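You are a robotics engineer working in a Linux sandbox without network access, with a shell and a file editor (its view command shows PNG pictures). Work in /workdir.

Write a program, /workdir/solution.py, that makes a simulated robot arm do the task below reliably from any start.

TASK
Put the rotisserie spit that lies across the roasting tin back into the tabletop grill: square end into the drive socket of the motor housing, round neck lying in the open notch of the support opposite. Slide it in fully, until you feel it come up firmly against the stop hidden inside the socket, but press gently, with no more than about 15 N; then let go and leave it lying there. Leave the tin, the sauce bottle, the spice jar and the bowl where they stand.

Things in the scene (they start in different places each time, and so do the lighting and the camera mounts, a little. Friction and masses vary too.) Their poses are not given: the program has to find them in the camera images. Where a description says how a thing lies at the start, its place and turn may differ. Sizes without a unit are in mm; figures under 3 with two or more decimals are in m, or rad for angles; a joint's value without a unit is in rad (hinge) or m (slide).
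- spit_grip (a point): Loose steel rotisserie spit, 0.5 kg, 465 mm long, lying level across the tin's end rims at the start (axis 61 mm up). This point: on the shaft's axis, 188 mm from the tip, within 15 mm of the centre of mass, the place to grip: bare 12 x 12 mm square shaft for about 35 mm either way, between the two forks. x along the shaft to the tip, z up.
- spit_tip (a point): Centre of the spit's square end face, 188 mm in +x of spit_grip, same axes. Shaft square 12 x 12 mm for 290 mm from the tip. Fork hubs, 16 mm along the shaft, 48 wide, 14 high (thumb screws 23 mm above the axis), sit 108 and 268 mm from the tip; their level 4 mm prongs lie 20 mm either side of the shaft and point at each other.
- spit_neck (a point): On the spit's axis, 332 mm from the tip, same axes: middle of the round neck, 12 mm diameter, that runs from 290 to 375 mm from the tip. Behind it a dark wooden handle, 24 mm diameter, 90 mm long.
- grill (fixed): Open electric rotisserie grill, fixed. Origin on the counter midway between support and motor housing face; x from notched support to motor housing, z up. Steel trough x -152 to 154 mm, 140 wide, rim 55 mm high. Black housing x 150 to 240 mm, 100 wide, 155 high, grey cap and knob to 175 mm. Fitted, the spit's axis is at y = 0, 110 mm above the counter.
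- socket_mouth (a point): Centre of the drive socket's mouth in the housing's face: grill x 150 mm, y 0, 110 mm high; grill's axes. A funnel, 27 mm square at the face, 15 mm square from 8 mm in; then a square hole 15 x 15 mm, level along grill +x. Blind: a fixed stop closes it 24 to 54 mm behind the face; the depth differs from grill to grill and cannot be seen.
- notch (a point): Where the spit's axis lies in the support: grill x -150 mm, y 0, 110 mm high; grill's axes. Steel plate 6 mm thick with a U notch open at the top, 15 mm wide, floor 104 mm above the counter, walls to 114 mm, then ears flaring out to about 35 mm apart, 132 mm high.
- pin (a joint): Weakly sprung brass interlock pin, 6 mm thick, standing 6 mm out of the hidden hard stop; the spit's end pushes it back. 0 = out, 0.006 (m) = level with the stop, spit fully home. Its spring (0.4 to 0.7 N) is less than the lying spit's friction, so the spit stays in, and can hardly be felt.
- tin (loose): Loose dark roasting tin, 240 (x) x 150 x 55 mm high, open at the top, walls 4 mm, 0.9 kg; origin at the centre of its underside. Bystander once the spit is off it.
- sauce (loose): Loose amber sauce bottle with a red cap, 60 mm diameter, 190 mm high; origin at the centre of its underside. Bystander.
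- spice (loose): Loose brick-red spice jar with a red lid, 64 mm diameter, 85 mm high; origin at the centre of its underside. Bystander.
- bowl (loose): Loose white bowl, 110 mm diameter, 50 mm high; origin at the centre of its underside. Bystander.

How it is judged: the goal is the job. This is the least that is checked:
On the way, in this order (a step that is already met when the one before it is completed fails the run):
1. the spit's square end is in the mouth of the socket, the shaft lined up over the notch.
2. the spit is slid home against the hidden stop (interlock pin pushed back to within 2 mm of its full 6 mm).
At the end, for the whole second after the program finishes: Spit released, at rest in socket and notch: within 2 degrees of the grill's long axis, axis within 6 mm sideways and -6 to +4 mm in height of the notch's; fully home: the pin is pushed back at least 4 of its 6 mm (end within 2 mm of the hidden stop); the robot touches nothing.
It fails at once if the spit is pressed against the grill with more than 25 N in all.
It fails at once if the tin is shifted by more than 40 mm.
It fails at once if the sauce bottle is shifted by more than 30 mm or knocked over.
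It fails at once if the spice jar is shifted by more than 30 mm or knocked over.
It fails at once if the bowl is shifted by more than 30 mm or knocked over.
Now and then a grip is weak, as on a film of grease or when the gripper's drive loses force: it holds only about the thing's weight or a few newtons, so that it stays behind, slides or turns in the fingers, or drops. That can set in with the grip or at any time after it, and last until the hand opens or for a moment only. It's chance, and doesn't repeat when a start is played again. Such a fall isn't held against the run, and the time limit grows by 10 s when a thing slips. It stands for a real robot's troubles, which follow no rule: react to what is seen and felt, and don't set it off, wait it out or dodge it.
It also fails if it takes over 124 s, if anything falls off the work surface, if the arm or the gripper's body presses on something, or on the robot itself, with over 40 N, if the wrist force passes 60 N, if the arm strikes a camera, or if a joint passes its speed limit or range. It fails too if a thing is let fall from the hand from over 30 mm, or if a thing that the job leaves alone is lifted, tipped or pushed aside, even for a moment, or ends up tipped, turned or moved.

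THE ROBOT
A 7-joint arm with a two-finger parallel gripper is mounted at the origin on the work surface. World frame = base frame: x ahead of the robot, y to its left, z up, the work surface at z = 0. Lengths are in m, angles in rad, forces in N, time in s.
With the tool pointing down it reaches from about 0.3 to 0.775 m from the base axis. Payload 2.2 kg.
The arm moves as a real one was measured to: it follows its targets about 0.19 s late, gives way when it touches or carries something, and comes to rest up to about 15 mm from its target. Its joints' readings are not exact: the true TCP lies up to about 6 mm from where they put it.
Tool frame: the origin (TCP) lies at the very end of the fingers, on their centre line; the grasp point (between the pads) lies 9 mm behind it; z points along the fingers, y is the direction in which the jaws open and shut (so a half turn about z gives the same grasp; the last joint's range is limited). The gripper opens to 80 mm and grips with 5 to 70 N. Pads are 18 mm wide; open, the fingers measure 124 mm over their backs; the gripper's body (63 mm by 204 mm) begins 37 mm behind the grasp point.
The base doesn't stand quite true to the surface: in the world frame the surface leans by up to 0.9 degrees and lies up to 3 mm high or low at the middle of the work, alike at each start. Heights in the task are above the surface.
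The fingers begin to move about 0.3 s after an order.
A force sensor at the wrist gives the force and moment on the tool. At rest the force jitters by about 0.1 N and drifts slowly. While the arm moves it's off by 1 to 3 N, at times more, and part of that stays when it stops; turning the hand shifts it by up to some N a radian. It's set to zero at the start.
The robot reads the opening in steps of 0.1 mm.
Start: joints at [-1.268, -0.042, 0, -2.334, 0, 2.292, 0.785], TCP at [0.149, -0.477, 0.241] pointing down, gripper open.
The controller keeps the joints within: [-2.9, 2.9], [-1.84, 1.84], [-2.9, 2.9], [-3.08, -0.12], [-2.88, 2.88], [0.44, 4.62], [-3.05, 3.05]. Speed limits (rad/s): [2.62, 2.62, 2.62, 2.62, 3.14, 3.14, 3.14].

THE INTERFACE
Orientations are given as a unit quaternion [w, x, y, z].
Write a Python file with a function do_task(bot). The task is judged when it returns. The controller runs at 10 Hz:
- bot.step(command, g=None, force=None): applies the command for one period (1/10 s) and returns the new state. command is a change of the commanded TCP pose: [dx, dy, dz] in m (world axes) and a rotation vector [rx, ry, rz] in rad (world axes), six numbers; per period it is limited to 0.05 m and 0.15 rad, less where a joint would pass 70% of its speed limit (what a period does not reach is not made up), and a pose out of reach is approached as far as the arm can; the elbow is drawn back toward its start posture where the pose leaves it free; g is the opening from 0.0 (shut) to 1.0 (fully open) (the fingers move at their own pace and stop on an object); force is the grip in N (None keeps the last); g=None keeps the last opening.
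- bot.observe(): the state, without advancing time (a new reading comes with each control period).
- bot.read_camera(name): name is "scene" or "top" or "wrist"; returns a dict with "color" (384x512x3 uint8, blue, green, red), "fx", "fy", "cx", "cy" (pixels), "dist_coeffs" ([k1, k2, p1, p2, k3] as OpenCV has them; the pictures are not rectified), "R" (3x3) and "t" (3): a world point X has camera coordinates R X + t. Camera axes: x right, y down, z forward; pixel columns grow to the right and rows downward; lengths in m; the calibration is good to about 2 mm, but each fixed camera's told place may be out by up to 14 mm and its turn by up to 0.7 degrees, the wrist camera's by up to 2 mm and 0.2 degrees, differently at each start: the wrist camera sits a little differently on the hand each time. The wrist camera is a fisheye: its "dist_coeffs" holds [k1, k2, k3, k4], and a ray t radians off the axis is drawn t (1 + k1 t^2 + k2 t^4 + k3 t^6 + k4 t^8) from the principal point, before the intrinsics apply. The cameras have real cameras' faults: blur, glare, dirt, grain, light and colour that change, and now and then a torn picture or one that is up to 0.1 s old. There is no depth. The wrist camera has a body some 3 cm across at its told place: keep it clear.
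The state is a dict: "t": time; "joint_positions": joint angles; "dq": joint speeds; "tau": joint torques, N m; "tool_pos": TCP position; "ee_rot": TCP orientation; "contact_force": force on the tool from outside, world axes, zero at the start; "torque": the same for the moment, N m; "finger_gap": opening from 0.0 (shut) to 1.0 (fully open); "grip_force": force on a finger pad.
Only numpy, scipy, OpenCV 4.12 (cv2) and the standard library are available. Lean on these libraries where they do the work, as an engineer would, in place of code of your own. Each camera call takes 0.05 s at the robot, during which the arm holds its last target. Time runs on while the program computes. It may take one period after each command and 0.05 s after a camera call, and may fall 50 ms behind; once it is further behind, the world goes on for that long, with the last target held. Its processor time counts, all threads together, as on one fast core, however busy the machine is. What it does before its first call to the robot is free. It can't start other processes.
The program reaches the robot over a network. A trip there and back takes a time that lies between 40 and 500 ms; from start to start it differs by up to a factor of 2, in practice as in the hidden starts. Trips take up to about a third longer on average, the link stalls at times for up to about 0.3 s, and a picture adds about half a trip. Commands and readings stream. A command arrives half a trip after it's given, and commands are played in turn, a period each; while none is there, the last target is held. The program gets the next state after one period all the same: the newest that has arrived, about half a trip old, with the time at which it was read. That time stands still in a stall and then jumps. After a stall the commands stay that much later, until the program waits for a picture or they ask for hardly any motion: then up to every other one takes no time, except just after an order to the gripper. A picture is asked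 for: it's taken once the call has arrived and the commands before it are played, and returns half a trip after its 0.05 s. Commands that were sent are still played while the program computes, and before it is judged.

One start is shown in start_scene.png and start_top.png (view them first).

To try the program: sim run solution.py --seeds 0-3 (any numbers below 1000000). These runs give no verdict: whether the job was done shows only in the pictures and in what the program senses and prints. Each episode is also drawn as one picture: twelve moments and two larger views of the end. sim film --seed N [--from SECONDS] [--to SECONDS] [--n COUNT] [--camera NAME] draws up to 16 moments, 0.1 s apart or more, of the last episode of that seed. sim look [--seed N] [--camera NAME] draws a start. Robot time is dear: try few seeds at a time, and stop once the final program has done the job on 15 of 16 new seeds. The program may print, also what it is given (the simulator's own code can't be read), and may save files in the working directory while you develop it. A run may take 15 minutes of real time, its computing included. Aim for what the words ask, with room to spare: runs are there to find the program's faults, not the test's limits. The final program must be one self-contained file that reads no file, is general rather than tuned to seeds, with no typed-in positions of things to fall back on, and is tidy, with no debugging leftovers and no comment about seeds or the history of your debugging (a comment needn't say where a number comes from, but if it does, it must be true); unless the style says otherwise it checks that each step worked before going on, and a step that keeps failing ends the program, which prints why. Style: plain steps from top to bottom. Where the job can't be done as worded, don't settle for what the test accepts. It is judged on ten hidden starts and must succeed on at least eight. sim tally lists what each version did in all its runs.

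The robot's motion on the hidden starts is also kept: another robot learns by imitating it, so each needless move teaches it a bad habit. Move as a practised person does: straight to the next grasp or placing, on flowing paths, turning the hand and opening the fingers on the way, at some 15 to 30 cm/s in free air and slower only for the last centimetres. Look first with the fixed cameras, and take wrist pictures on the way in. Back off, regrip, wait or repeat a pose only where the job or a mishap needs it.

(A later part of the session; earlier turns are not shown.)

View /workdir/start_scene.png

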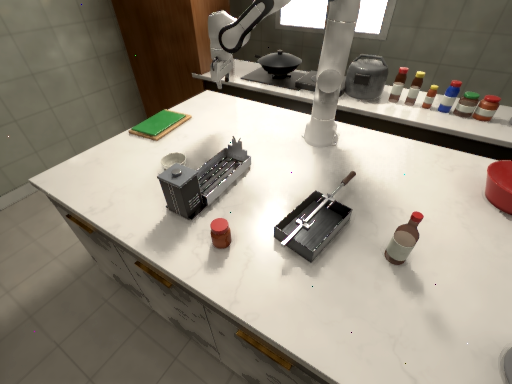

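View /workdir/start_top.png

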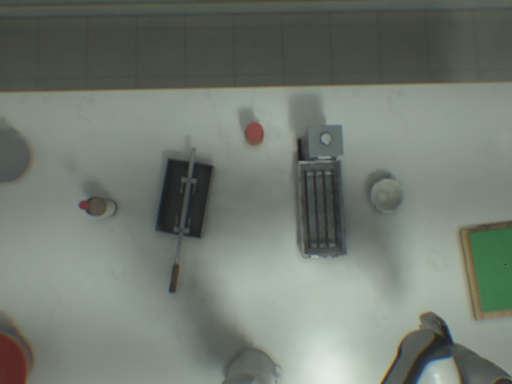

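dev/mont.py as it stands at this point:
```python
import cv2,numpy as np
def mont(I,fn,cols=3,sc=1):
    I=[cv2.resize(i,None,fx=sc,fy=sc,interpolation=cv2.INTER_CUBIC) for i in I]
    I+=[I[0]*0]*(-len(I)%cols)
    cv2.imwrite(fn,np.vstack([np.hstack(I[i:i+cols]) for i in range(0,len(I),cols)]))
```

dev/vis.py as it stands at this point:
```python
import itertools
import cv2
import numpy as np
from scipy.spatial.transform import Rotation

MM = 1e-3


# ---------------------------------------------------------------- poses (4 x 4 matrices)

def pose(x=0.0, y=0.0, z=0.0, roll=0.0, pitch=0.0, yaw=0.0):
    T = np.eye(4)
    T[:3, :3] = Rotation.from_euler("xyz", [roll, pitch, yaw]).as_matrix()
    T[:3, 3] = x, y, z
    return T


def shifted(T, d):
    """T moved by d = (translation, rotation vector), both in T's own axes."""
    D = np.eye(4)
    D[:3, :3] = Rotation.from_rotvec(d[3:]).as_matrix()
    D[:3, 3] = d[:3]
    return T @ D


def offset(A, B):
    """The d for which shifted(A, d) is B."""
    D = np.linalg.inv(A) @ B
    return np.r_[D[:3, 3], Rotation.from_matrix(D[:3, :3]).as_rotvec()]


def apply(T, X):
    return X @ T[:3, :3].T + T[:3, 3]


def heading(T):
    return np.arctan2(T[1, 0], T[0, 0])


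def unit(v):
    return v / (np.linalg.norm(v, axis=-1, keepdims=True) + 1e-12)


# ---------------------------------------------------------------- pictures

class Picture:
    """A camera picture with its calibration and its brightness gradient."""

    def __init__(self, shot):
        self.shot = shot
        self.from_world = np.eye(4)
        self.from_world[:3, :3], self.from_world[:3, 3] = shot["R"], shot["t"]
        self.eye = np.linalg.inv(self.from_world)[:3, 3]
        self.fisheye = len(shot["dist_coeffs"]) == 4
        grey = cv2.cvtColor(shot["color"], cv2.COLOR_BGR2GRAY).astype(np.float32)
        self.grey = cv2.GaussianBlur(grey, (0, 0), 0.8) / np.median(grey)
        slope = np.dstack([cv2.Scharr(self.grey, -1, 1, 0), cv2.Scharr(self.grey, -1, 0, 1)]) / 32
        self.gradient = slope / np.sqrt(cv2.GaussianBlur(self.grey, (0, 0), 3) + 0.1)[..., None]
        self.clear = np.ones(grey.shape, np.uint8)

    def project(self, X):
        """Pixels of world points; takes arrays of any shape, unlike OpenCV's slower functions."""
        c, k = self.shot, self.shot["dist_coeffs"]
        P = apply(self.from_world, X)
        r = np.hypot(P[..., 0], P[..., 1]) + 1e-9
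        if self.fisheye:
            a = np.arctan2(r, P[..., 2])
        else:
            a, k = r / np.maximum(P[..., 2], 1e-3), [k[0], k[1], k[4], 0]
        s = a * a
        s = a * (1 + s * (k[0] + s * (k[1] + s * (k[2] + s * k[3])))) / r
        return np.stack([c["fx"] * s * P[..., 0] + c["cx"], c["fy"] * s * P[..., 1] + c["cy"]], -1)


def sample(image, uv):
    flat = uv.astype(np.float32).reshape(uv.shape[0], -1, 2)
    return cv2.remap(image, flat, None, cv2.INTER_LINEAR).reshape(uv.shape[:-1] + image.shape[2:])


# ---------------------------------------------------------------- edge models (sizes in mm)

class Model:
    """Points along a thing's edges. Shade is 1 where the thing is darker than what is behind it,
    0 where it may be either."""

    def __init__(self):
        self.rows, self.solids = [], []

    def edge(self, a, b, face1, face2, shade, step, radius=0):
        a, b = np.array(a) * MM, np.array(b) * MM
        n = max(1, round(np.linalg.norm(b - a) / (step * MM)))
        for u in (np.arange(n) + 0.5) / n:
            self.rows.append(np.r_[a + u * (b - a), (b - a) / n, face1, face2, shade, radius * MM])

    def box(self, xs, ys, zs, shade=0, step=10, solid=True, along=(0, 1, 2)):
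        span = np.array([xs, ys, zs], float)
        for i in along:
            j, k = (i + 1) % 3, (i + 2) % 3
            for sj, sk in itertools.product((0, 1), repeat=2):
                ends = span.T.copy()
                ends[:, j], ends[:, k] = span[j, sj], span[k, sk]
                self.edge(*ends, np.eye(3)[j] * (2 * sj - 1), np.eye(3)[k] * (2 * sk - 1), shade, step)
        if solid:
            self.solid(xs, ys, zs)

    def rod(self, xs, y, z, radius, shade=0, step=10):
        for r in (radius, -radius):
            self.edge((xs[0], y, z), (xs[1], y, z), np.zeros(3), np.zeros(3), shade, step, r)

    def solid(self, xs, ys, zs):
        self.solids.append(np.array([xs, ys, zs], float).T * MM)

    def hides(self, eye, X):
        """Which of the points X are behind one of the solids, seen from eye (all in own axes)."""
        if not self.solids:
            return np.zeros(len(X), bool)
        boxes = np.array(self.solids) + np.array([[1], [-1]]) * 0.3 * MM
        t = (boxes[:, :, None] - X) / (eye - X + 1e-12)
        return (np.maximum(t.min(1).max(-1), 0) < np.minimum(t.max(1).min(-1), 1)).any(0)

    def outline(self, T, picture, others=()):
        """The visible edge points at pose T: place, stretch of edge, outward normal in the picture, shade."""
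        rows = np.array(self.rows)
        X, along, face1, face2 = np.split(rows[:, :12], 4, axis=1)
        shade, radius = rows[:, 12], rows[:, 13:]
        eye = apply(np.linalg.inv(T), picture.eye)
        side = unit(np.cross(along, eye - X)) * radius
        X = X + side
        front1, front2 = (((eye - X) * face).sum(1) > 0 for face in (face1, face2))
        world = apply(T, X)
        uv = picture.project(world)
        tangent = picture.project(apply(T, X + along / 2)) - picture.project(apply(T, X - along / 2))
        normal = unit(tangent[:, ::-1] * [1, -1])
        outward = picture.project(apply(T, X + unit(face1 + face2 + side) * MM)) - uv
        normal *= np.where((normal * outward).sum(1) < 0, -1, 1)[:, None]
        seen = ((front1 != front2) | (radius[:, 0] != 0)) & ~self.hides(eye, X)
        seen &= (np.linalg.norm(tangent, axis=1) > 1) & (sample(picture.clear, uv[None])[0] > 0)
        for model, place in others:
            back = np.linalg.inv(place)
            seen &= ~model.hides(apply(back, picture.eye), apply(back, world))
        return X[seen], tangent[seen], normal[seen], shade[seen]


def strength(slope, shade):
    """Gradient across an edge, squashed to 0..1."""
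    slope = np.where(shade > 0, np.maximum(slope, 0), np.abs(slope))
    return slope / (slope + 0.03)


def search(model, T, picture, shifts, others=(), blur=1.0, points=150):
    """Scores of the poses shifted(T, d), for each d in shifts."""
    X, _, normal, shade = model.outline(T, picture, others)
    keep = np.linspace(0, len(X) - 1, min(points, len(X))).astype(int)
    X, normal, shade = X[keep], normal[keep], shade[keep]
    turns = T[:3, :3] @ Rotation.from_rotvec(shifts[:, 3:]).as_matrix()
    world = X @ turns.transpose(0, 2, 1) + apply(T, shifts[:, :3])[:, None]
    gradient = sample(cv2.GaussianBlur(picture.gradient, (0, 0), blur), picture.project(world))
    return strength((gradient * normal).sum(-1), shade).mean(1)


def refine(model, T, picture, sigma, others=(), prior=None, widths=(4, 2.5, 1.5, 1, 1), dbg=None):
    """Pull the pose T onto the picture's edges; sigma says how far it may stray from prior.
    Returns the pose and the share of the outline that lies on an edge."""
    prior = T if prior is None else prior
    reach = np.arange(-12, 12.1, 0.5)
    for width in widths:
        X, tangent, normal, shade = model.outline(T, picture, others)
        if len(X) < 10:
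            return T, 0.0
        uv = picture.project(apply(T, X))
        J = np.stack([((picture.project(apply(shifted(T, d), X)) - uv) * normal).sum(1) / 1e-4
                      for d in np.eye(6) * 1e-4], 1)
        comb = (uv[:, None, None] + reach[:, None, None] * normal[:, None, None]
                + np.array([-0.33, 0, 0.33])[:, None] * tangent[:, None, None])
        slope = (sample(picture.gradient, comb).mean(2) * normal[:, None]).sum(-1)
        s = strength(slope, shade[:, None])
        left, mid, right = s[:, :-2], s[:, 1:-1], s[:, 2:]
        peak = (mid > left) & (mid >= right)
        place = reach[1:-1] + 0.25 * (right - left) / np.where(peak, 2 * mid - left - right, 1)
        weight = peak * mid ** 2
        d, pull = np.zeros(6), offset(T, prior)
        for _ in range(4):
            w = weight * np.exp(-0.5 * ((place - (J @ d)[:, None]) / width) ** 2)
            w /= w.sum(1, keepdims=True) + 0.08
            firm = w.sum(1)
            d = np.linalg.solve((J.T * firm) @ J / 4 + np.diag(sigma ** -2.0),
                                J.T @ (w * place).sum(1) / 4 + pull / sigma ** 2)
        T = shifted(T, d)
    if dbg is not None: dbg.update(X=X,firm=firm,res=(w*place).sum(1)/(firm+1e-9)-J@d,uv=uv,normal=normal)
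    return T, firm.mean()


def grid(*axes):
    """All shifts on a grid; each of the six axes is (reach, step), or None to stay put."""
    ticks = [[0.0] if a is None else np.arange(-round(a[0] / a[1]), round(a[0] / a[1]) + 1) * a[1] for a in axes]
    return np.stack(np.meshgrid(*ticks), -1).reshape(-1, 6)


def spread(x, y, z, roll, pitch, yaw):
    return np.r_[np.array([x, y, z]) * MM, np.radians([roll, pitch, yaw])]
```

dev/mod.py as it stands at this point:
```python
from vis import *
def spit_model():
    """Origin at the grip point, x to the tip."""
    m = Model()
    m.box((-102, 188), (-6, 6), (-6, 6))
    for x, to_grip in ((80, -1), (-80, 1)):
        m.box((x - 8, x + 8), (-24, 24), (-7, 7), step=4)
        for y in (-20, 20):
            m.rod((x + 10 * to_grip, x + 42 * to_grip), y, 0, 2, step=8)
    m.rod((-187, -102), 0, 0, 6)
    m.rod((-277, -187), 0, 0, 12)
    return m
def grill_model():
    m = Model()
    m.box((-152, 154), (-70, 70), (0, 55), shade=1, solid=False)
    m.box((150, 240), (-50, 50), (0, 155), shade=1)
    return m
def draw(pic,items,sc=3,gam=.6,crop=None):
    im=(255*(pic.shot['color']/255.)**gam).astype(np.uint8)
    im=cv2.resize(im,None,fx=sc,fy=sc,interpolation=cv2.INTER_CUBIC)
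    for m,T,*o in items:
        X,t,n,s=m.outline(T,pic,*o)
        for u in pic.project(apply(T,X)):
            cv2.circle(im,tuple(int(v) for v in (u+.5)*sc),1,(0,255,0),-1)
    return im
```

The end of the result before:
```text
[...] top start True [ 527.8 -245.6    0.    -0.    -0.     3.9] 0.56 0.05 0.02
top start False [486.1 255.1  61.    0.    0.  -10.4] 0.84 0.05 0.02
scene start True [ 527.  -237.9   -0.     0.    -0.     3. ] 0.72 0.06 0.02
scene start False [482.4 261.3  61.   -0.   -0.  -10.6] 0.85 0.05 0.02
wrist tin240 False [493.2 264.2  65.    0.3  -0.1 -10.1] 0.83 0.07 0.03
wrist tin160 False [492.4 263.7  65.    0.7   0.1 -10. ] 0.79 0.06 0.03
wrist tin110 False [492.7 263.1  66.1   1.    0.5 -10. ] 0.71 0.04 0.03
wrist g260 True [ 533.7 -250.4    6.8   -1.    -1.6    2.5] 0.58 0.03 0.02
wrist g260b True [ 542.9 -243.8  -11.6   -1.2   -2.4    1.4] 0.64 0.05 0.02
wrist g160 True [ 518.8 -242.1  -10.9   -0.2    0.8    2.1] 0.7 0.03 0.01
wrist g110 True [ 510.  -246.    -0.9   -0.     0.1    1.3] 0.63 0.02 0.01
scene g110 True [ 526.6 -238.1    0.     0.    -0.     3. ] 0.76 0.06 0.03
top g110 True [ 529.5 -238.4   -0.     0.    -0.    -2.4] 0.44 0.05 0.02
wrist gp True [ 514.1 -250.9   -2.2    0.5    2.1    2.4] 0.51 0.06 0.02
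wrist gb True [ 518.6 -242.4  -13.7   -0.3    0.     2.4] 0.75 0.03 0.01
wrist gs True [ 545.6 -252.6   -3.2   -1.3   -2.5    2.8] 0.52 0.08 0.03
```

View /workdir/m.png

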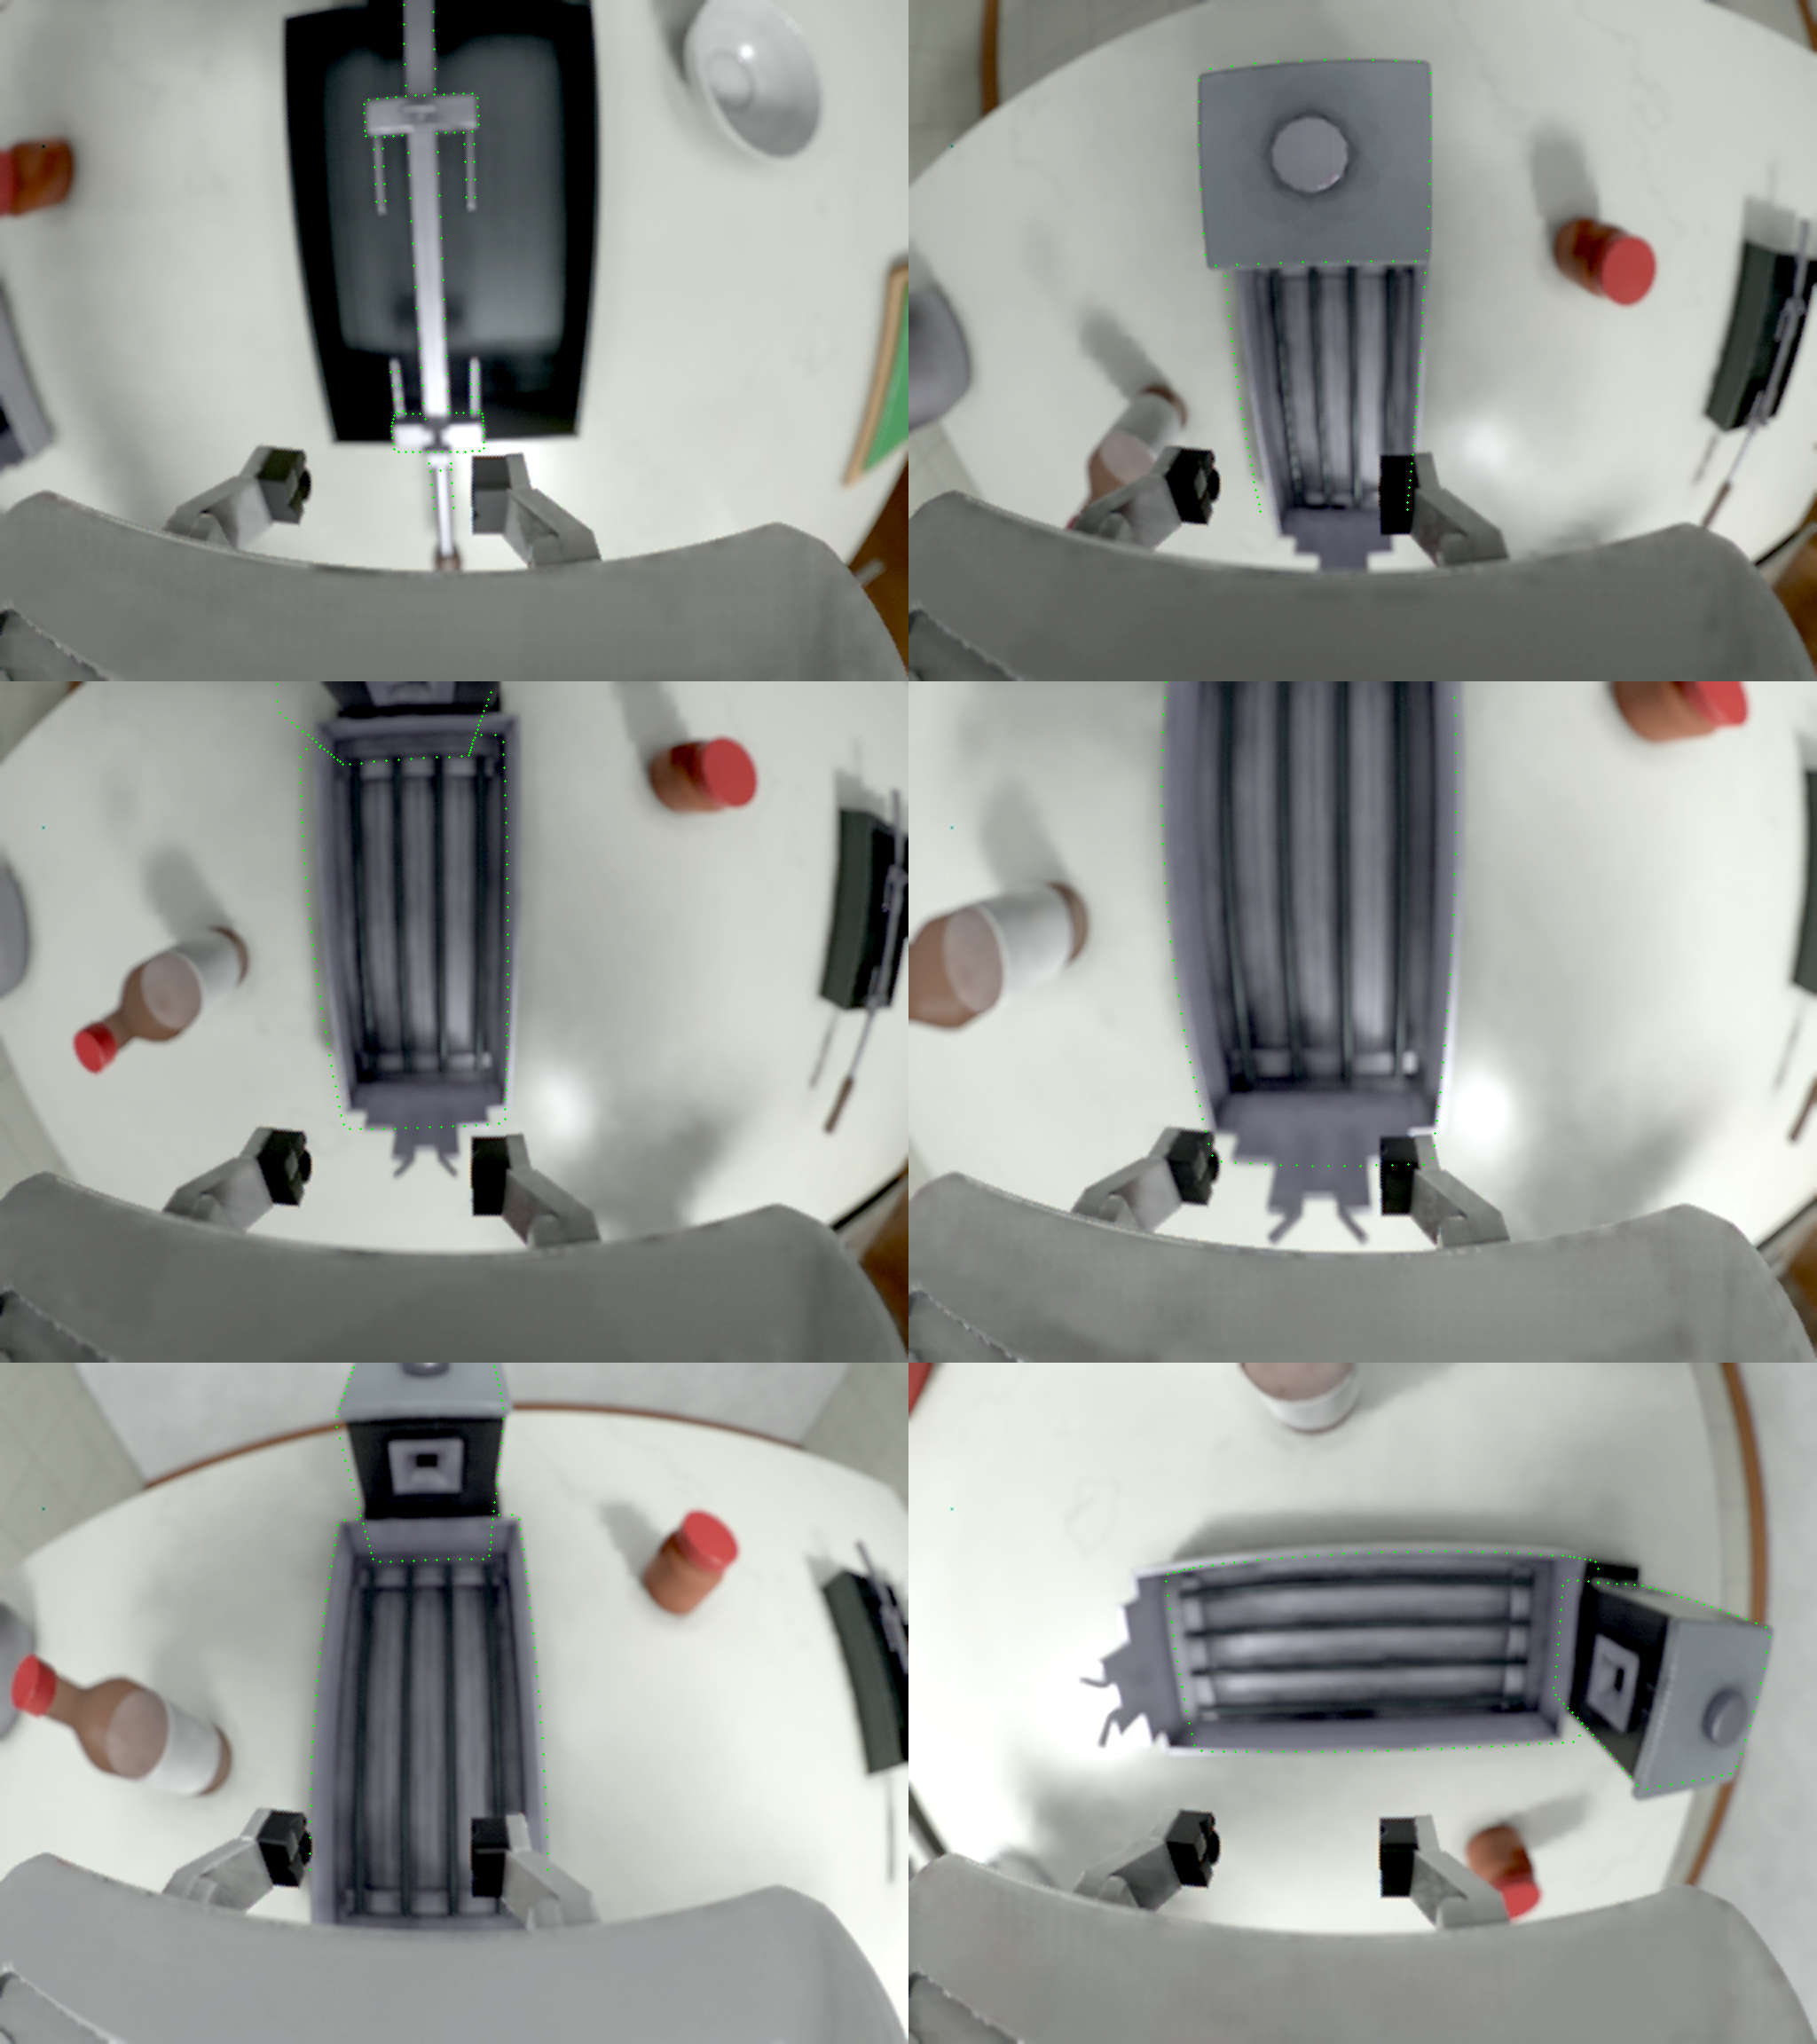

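```bash
cd /workdir; cat > dev/t2.py <<'E'
import sys;sys.path.insert(0,'dev')
from mod import *
import pickle,glob
from scipy.optimize import least_squares
np.set_printoptions(precision=1,suppress=True,linewidth=200)
d=pickle.load(open(sorted(glob.glob('data/e1*'))[0],'rb'))
P={c['tag']:Picture(c) for c in d['pics'] if c['name']=='wrist'}
k=2048/1817
def px(tile,x,y): return np.array([(x*k-1024*(tile%2))/2-.5,(y*k-768*(tile//2))/2-.5])
tags={1:'g260',2:'g260b',3:'g160',4:'gp',5:'gs'}
obs={'earL':[(2,396,1174),(3,1272,1240),(5,1082,1680)],'earR':[(2,455,1175),(3,1366,1241),(5,1102,1745)],
'rimfarL':[(2,316,722),(4,341,1522)],'rimfarR':[(2,520,714),(4,520,1517),(5,1562,1740)],
'sock':[(4,426,1463),(5,1612,1678)],'capNL':[(1,1210,268),(4,338,1415),(5,1668,1618)],'capNR':[(1,1430,262),(4,510,1411),(5,1638,1795)],
'capFL':[(1,1199,74),(5,1772,1632)],'capFR':[(1,1430,62),(5,1732,1774)],'knob':[(1,1310,154),(5,1727,1720)]}
X={}
for n,o in obs.items():
    r=least_squares(lambda x:np.concatenate([P[tags[t]].project(x)-px(t,a,b) for t,a,b in o]),[.6,.27,.05]);X[n]=r.x;print(n,r.x*1e3,r.fun)
e=(X['earL']+X['earR'])/2; v=X['sock']-e; yaw=np.arctan2(v[1],v[0]); print(np.degrees(yaw),v*1e3)
T=pose(*((e+X['sock'])/2)[:2],(e[2]-.132+X['sock'][2]-.11)/2,yaw=yaw);print(T[:3,3]*1e3)
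for n in X: print(n,apply(np.linalg.inv(T),X[n])*1e3)
def ortho(p,f,ar,br,s):
    a=np.arange(ar[0],ar[1],1/s);b=np.arange(br[0],br[1],1/s);A,B=np.meshgrid(a,b)
    im=sample((255*(p.shot['color']/255.)**.6).astype(np.uint8),p.project(apply(T,np.stack(f(A,B),-1)*1e-3)))
    for x in range(ar[0],ar[1],10):
        for y in range(br[0],br[1],10): cv2.circle(im,(int((x-ar[0])*s),int((y-br[0])*s)),2 if x%50==0 and y%50==0 else 1,(0,0,255) if x%50==0 or y%50==0 else (0,255,0),-1)
    return im
a=np.hstack([ortho(P[t],lambda A,B:(A*0-150,A,-B),(-80,80),(-140,0),5) for t in ('g160','g260b')])
b=np.hstack([ortho(P[t],lambda A,B:(B,A,A*0+25),(-80,80),(-180,180),2.5) for t in ('g160','g260b','gp','gs')])
cv2.imwrite('m.png',np.vstack([a,b]))
E
python3 dev/t2.py
```

View /workdir/m.png

```text
earL [439.1 309.6 137.2] [ 0.1  1.4 -0.  -0.4  0.7 -0.2]
earR [432.6 269.6 136.3] [ 0.3  0.4 -0.5 -0.6 -0.3  0.5]
rimfarL [753.4 316.7  43.8] [-0.5  0.   0.6  0.1]
rimfarR [725.7 173.9  54.2] [ 0.3  0.9  1.1 -1.3 -0.  -1.5]
sock [730.  245.7 115.5] [ 0.3 -0.6 -0.4 -0.4]
capNL [738.6 292.6 159.2] [-0.7  1.   3.4  0.1  0.9 -2. ]
capNR [724.7 191.2 160.3] [-3.3 -1.   3.5 -2.1 -2.4  0.2]
capFL [830.8 275.6 166. ] [ 0.4  0.2  0.5 -0.4]
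capFR [816.4 174.9 160.6] [-1.2 -0.7 -1.4  1.6]
knob [780.4 232.4 173.8] [-0.2 -0.1 -0.3  0.3]
-8.493915188473062 [294.2 -43.9 -21.3]
[582.9 267.6   5.2]
earL [-148.4   20.2  132.1]
earR [-149.   -20.2  131.2]
rimfarL [161.4  73.7  38.7]
rimfarR [155.  -71.6  49. ]
sock [148.7  -0.  110.4]
capNL [150.2  47.7 154. ]
capNR [151.5 -54.6 155.2]
capFL [244.   44.5 160.9]
capFR [244.6 -57.2 155.5]
knob [200.5  -5.7 168.7]
```

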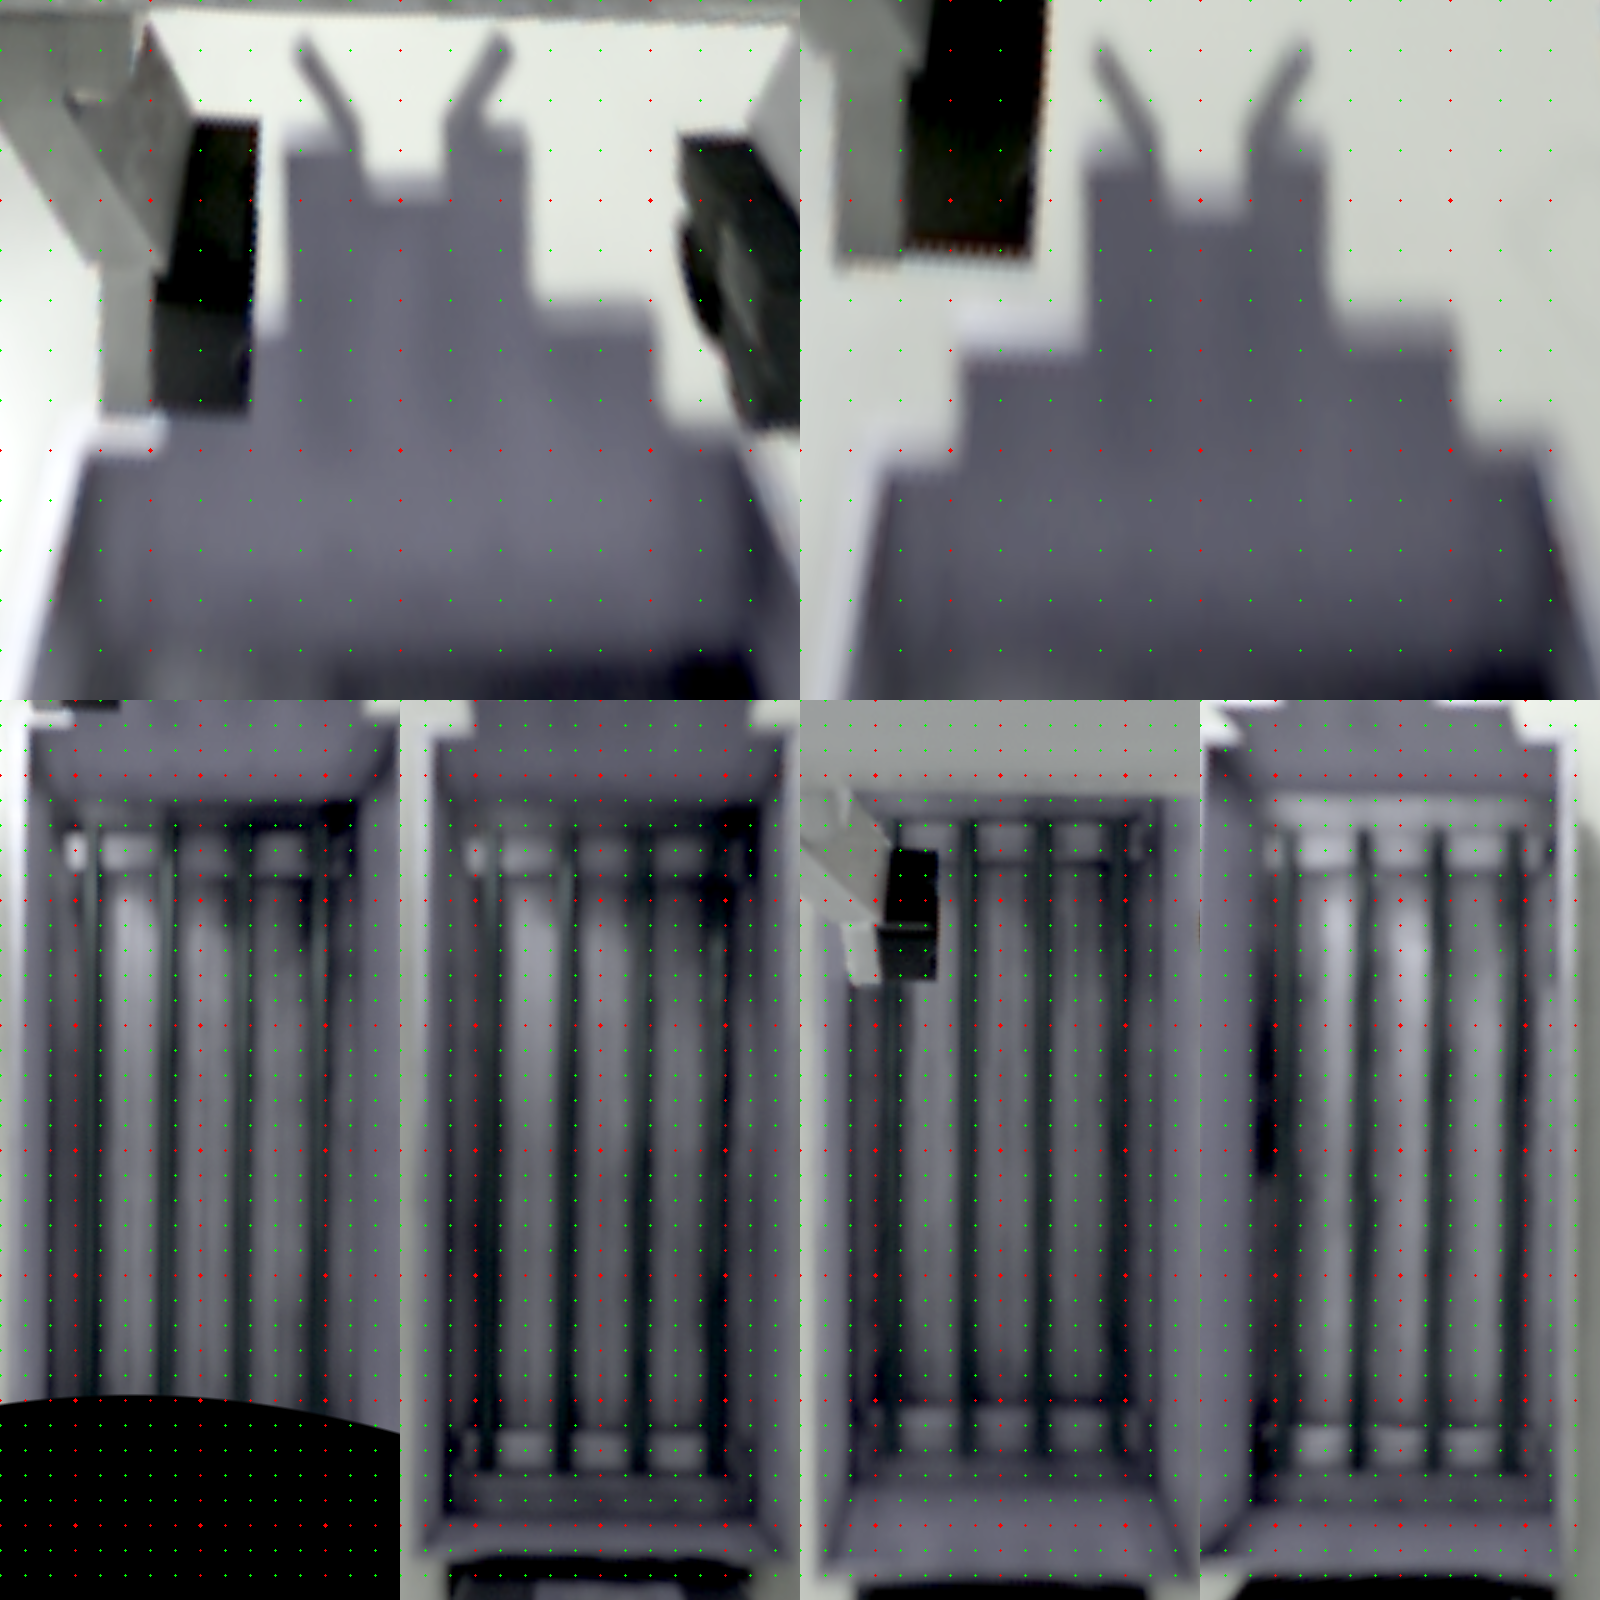

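```bash
cd /workdir; python3 - <<'E'
s=open('dev/vis.py').read()
s=s.replace('''    def rod(self''','''    def line(self, a, b, step=10):
        self.edge(a, b, (0, 0, 1), (0, 0, -1), 0, step)

    def rod(self''')
open('dev/vis.py','w').write(s)
s=open('dev/mod.py').read()
a=s.index('def grill_model');b=s.index('def draw')
s=s[:a]+'''PAR=dict(ry1=15,ry2=45,rz=25,rr=3.5,bx0=112,bx1=128,bz=24,s1y=50,s1z=76,s2y=24,wall=4,cx0=148,cx1=242,cy=52,cz=161,basez=8,basey=70,basex=244,ear=20,z0=0,hy=50,ty=70,tx0=152,tx1=154,tz=55,fx=146,fl=-147)
def grill_model(**kw):
    p=type('P',(),{**PAR,**kw})
    m = Model()
    m.box((-p.tx0, p.tx1), (-p.ty, p.ty), (p.z0, p.tz), shade=1, solid=False)
    m.box((150, 240), (-p.hy, p.hy), (p.basez, 155), shade=1, along=[2])
    m.box((p.cx0, p.cx1), (-p.cy, p.cy), (155, p.cz))
    m.box((154, p.basex), (-p.basey, p.basey), (p.z0, p.basez), shade=1)
    m.box((-153, -147), (-p.s1y, p.s1y), (55, p.s1z), shade=1, step=5, along=[1,2])
    m.box((-153, -147), (-p.s2y, p.s2y), (p.s1z, 114), shade=1, step=5, along=[2])
    m.solid((-152,-147),(-70,70),(0,55))
    m.solid((p.fx,154),(-70,70),(0,55))
    for s in (-1,1):
        m.solid((-152,154),sorted((s*(70-p.wall),s*70)),(0,55))
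        m.line((-147,s*(70-p.wall),55),(146,s*(70-p.wall),55))
        m.line((p.fl,s*50,55),(p.fl,s*66,55),5)
        m.line((-147,s*24,p.s1z),(-147,s*50,p.s1z),5)
        for y in (p.ry1,p.ry2): m.rod((-110,110),s*y,p.rz,p.rr,shade=1,step=15)
        for x in (p.bx0,p.bx1):
            for y in (-30,0,30): m.line((s*x,y-10,p.bz),(s*x,y+10,p.bz),7)
    return m
'''+s[b:]
open('dev/mod.py','w').write(s)
E
cat > dev/t3.py <<'E'
import sys;sys.path.insert(0,'dev')
from mod import *
from mont import *
import pickle,glob,time
np.set_printoptions(precision=1,suppress=True,linewidth=200)
def show(T): return np.r_[T[:3,3]*1e3,Rotation.from_matrix(T[:3,:3]).as_euler('xyz',degrees=True)]
G=grill_model();V=[]
for f,g0 in zip(sorted(glob.glob('data/e1*')),(pose(.583,.268,.003,yaw=np.radians(-8.6)),pose(.533,-.243,0,yaw=.04))):
    d=pickle.load(open(f,'rb'))
    for c in d['pics']:
        if c['tag'][0]=='t': continue
        p=Picture(c)
        if p.fisheye:
            if c['tag']=='start': continue
            p.clear[315:]=0;p.clear[250:,90:180]=0;p.clear[250:,262:335]=0
        sh=grid((.02,.002),(.016,.002),(.004,.004) if p.fisheye else None,None,None,(.02,.01))
        T=shifted(g0,sh[search(G,g0,p,sh,points=300).argmax()])
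        sg=spread(20,20,4,.7,.7,3) if p.fisheye else spread(20,20,.1,.01,.01,3)
        T,q=refine(G,T,p,sg,prior=g0,widths=(2,1.5,1,1))
        print(c['name'],c['tag'],show(T),round(q,2)); V.append([p,T,g0,sg])
def score(m):
    tot=0
    for p,T,g0,sg in V:
        X,t,n,s=m.outline(T,p)
        if len(X): tot+=(strength((sample(p.gradient,p.project(apply(T,X))[None])[0]*n).sum(-1),s)).mean()
    return tot
for it in range(3):
    for k in PAR:
        if k in('hy','ty','tx0','tx1','tz'): continue
        vs=PAR[k]+np.arange(-5,5.1,.5)
        if k in('rr','wall'): vs=vs[vs>1]
        sc=[score(grill_model(**{k:v})) for v in vs]; PAR[k]=float(vs[np.argmax(sc)])
    print(PAR); G=grill_model()
    for v in V: v[1],q=refine(G,v[1],v[0],v[3],prior=v[2],widths=(1.5,1,1))
for v in V: print(v[0].shot['name'],v[0].shot['tag'],show(v[1]))
mont([draw(V[i][0],[(G,V[i][1])],sc=2) for i in (1,3,4,8,10,15)],'m.png',2)
E
python3 dev/t3.py
```

View /workdir/m.png

```text
top start [570.3 267.8   3.    0.    0.  -10.3] 0.65
scene start [557.5 263.6   3.    0.    0.  -10.2] 0.75
wrist g260 [585.3 268.4   3.5   0.5   0.1 -10. ] 0.6
wrist g260b [581.5 270.3  -1.1   1.5  -0.5  -9.2] 0.58
wrist g160 [583.  269.5   4.5   0.7  -0.7  -8.8] 0.58
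wrist g110 [584.9 271.7   2.3   0.3   0.7  -9.7] 0.48
scene g110 [559.3 263.7   3.   -0.    0.  -10.2] 0.7
top g110 [573.6 268.    3.    0.    0.  -10.4] 0.5
wrist gp [577.3 270.6   4.6   0.2   1.2  -8.9] 0.64
wrist gb [582.6 272.5   5.4   0.8   0.   -8.6] 0.59
wrist gs [582.5 268.1   5.    1.1  -0.   -9. ] 0.59
top start [ 524.5 -251.4   -0.    -0.     0.     1.9] 0.67
scene start [ 528.3 -236.6   -0.    -0.     0.     2.4] 0.76
wrist g260 [ 529.  -246.1   -0.9    0.4    0.1    2.5] 0.63
wrist g260b [ 528.9 -244.5   -1.5    0.9    1.2    2.3] 0.56
wrist g160 [ 523.2 -243.6   -2.2   -0.2   -0.     2.6] 0.53
wrist g110 [ 526.9 -243.4   -0.4    0.     0.1    2.7] 0.49
scene g110 [ 528.5 -236.6   -0.    -0.     0.     2.5] 0.73
top g110 [ 523.8 -250.9    0.    -0.     0.     1.6] 0.42
wrist gp [ 518.2 -249.4    2.4   -0.9    0.2    0.8] 0.58
wrist gb [ 523.5 -243.9   -4.2   -0.1    0.6    2. ] 0.53
wrist gs [ 527.6 -250.3    2.8   -2.4    0.4    1.8] 0.49
{'ry1': 15.5, 'ry2': 46.0, 'rz': 23.0, 'rr': 5.0, 'bx0': 112.0, 'bx1': 125.5, 'bz': 24.0, 's1y': 49.0, 's1z': 76.5, 's2y': 25.0, 'wall': 3.5, 'cx0': 150.0, 'cx1': 242.0, 'cy': 52.0, 'cz': 161.0, 'basez': 4.0, 'basey': 65.5, 'basex': 241.5, 'ear': 15.0, 'z0': 4.5, 'hy': 50, 'ty': 70, 'tx0': 152, 'tx1': 154, 'tz': 55, 'fx': 141.0, 'fl': -148.5}
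{'ry1': 15.5, 'ry2': 46.5, 'rz': 24.5, 'rr': 5.0, 'bx0': 112.5, 'bx1': 125.5, 'bz': 23.0, 's1y': 49.0, 's1z': 80.0, 's2y': 25.0, 'wall': 3.5, 'cx0': 150.0, 'cx1': 242.0, 'cy': 52.0, 'cz': 160.5, 'basez': 4.0, 'basey': 65.5, 'basex': 242.5, 'ear': 10.0, 'z0': 4.5, 'hy': 50, 'ty': 70, 'tx0': 152, 'tx1': 154, 'tz': 55, 'fx': 136.0, 'fl': -149.5}
{'ry1': 15.5, 'ry2': 46.5, 'rz': 25.5, 'rr': 5.0, 'bx0': 113.0, 'bx1': 126.0, 'bz': 23.0, 's1y': 49.0, 's1z': 80.0, 's2y': 24.5, 'wall': 3.5, 'cx0': 150.0, 'cx1': 242.5, 'cy': 52.0, 'cz': 160.5, 'basez': 4.0, 'basey': 65.5, 'basex': 242.5, 'ear': 5.0, 'z0': 4.5, 'hy': 50, 'ty': 70, 'tx0': 152, 'tx1': 154, 'tz': 55, 'fx': 131.0, 'fl': -150.5}
top start [569.5 267.5   3.    0.    0.  -10.1]
scene start [559.5 263.7   3.    0.    0.  -10. ]
wrist g260 [585.2 266.8   1.5   0.9  -0.   -9.2]
wrist g260b [580.1 270.5  -4.1   1.4  -0.4  -9.2]
wrist g160 [581.5 270.1   2.5   0.9  -0.5  -8.9]
wrist g110 [584.8 268.3   3.5   0.3  -0.4  -9.1]
scene g110 [560.6 263.7   3.    0.    0.  -10. ]
top g110 [571.4 268.4   3.    0.    0.  -10.4]
wrist gp [578.7 270.4   2.1   0.4   0.4  -8.7]
wrist gb [583.  272.4   3.5   0.8   0.1  -8.6]
wrist gs [583.4 267.3   2.7   0.9  -0.8  -9. ]
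top start [ 523.9 -251.4   -0.    -0.     0.     2. ]
scene start [ 529.3 -235.9   -0.    -0.    -0.     2.2]
wrist g260 [ 528.9 -246.4   -0.9    0.1   -0.3    2.4]
wrist g260b [ 528.9 -244.7   -1.7    1.2    1.2    2.1]
wrist g160 [ 523.6 -243.4   -3.9   -0.2   -0.     2.7]
wrist g110 [ 527.4 -243.6   -1.2   -0.2    0.3    3.1]
scene g110 [ 529.2 -235.8   -0.    -0.    -0.     2.2]
top g110 [ 523.5 -251.2   -0.    -0.     0.     1.9]
wrist gp [ 518.9 -249.7    0.3   -0.9    0.     0.9]
wrist gb [ 525.2 -242.6   -4.7   -0.     0.2    2.8]
wrist gs [ 527.1 -247.1    0.9   -0.4   -0.4    2.4]
```

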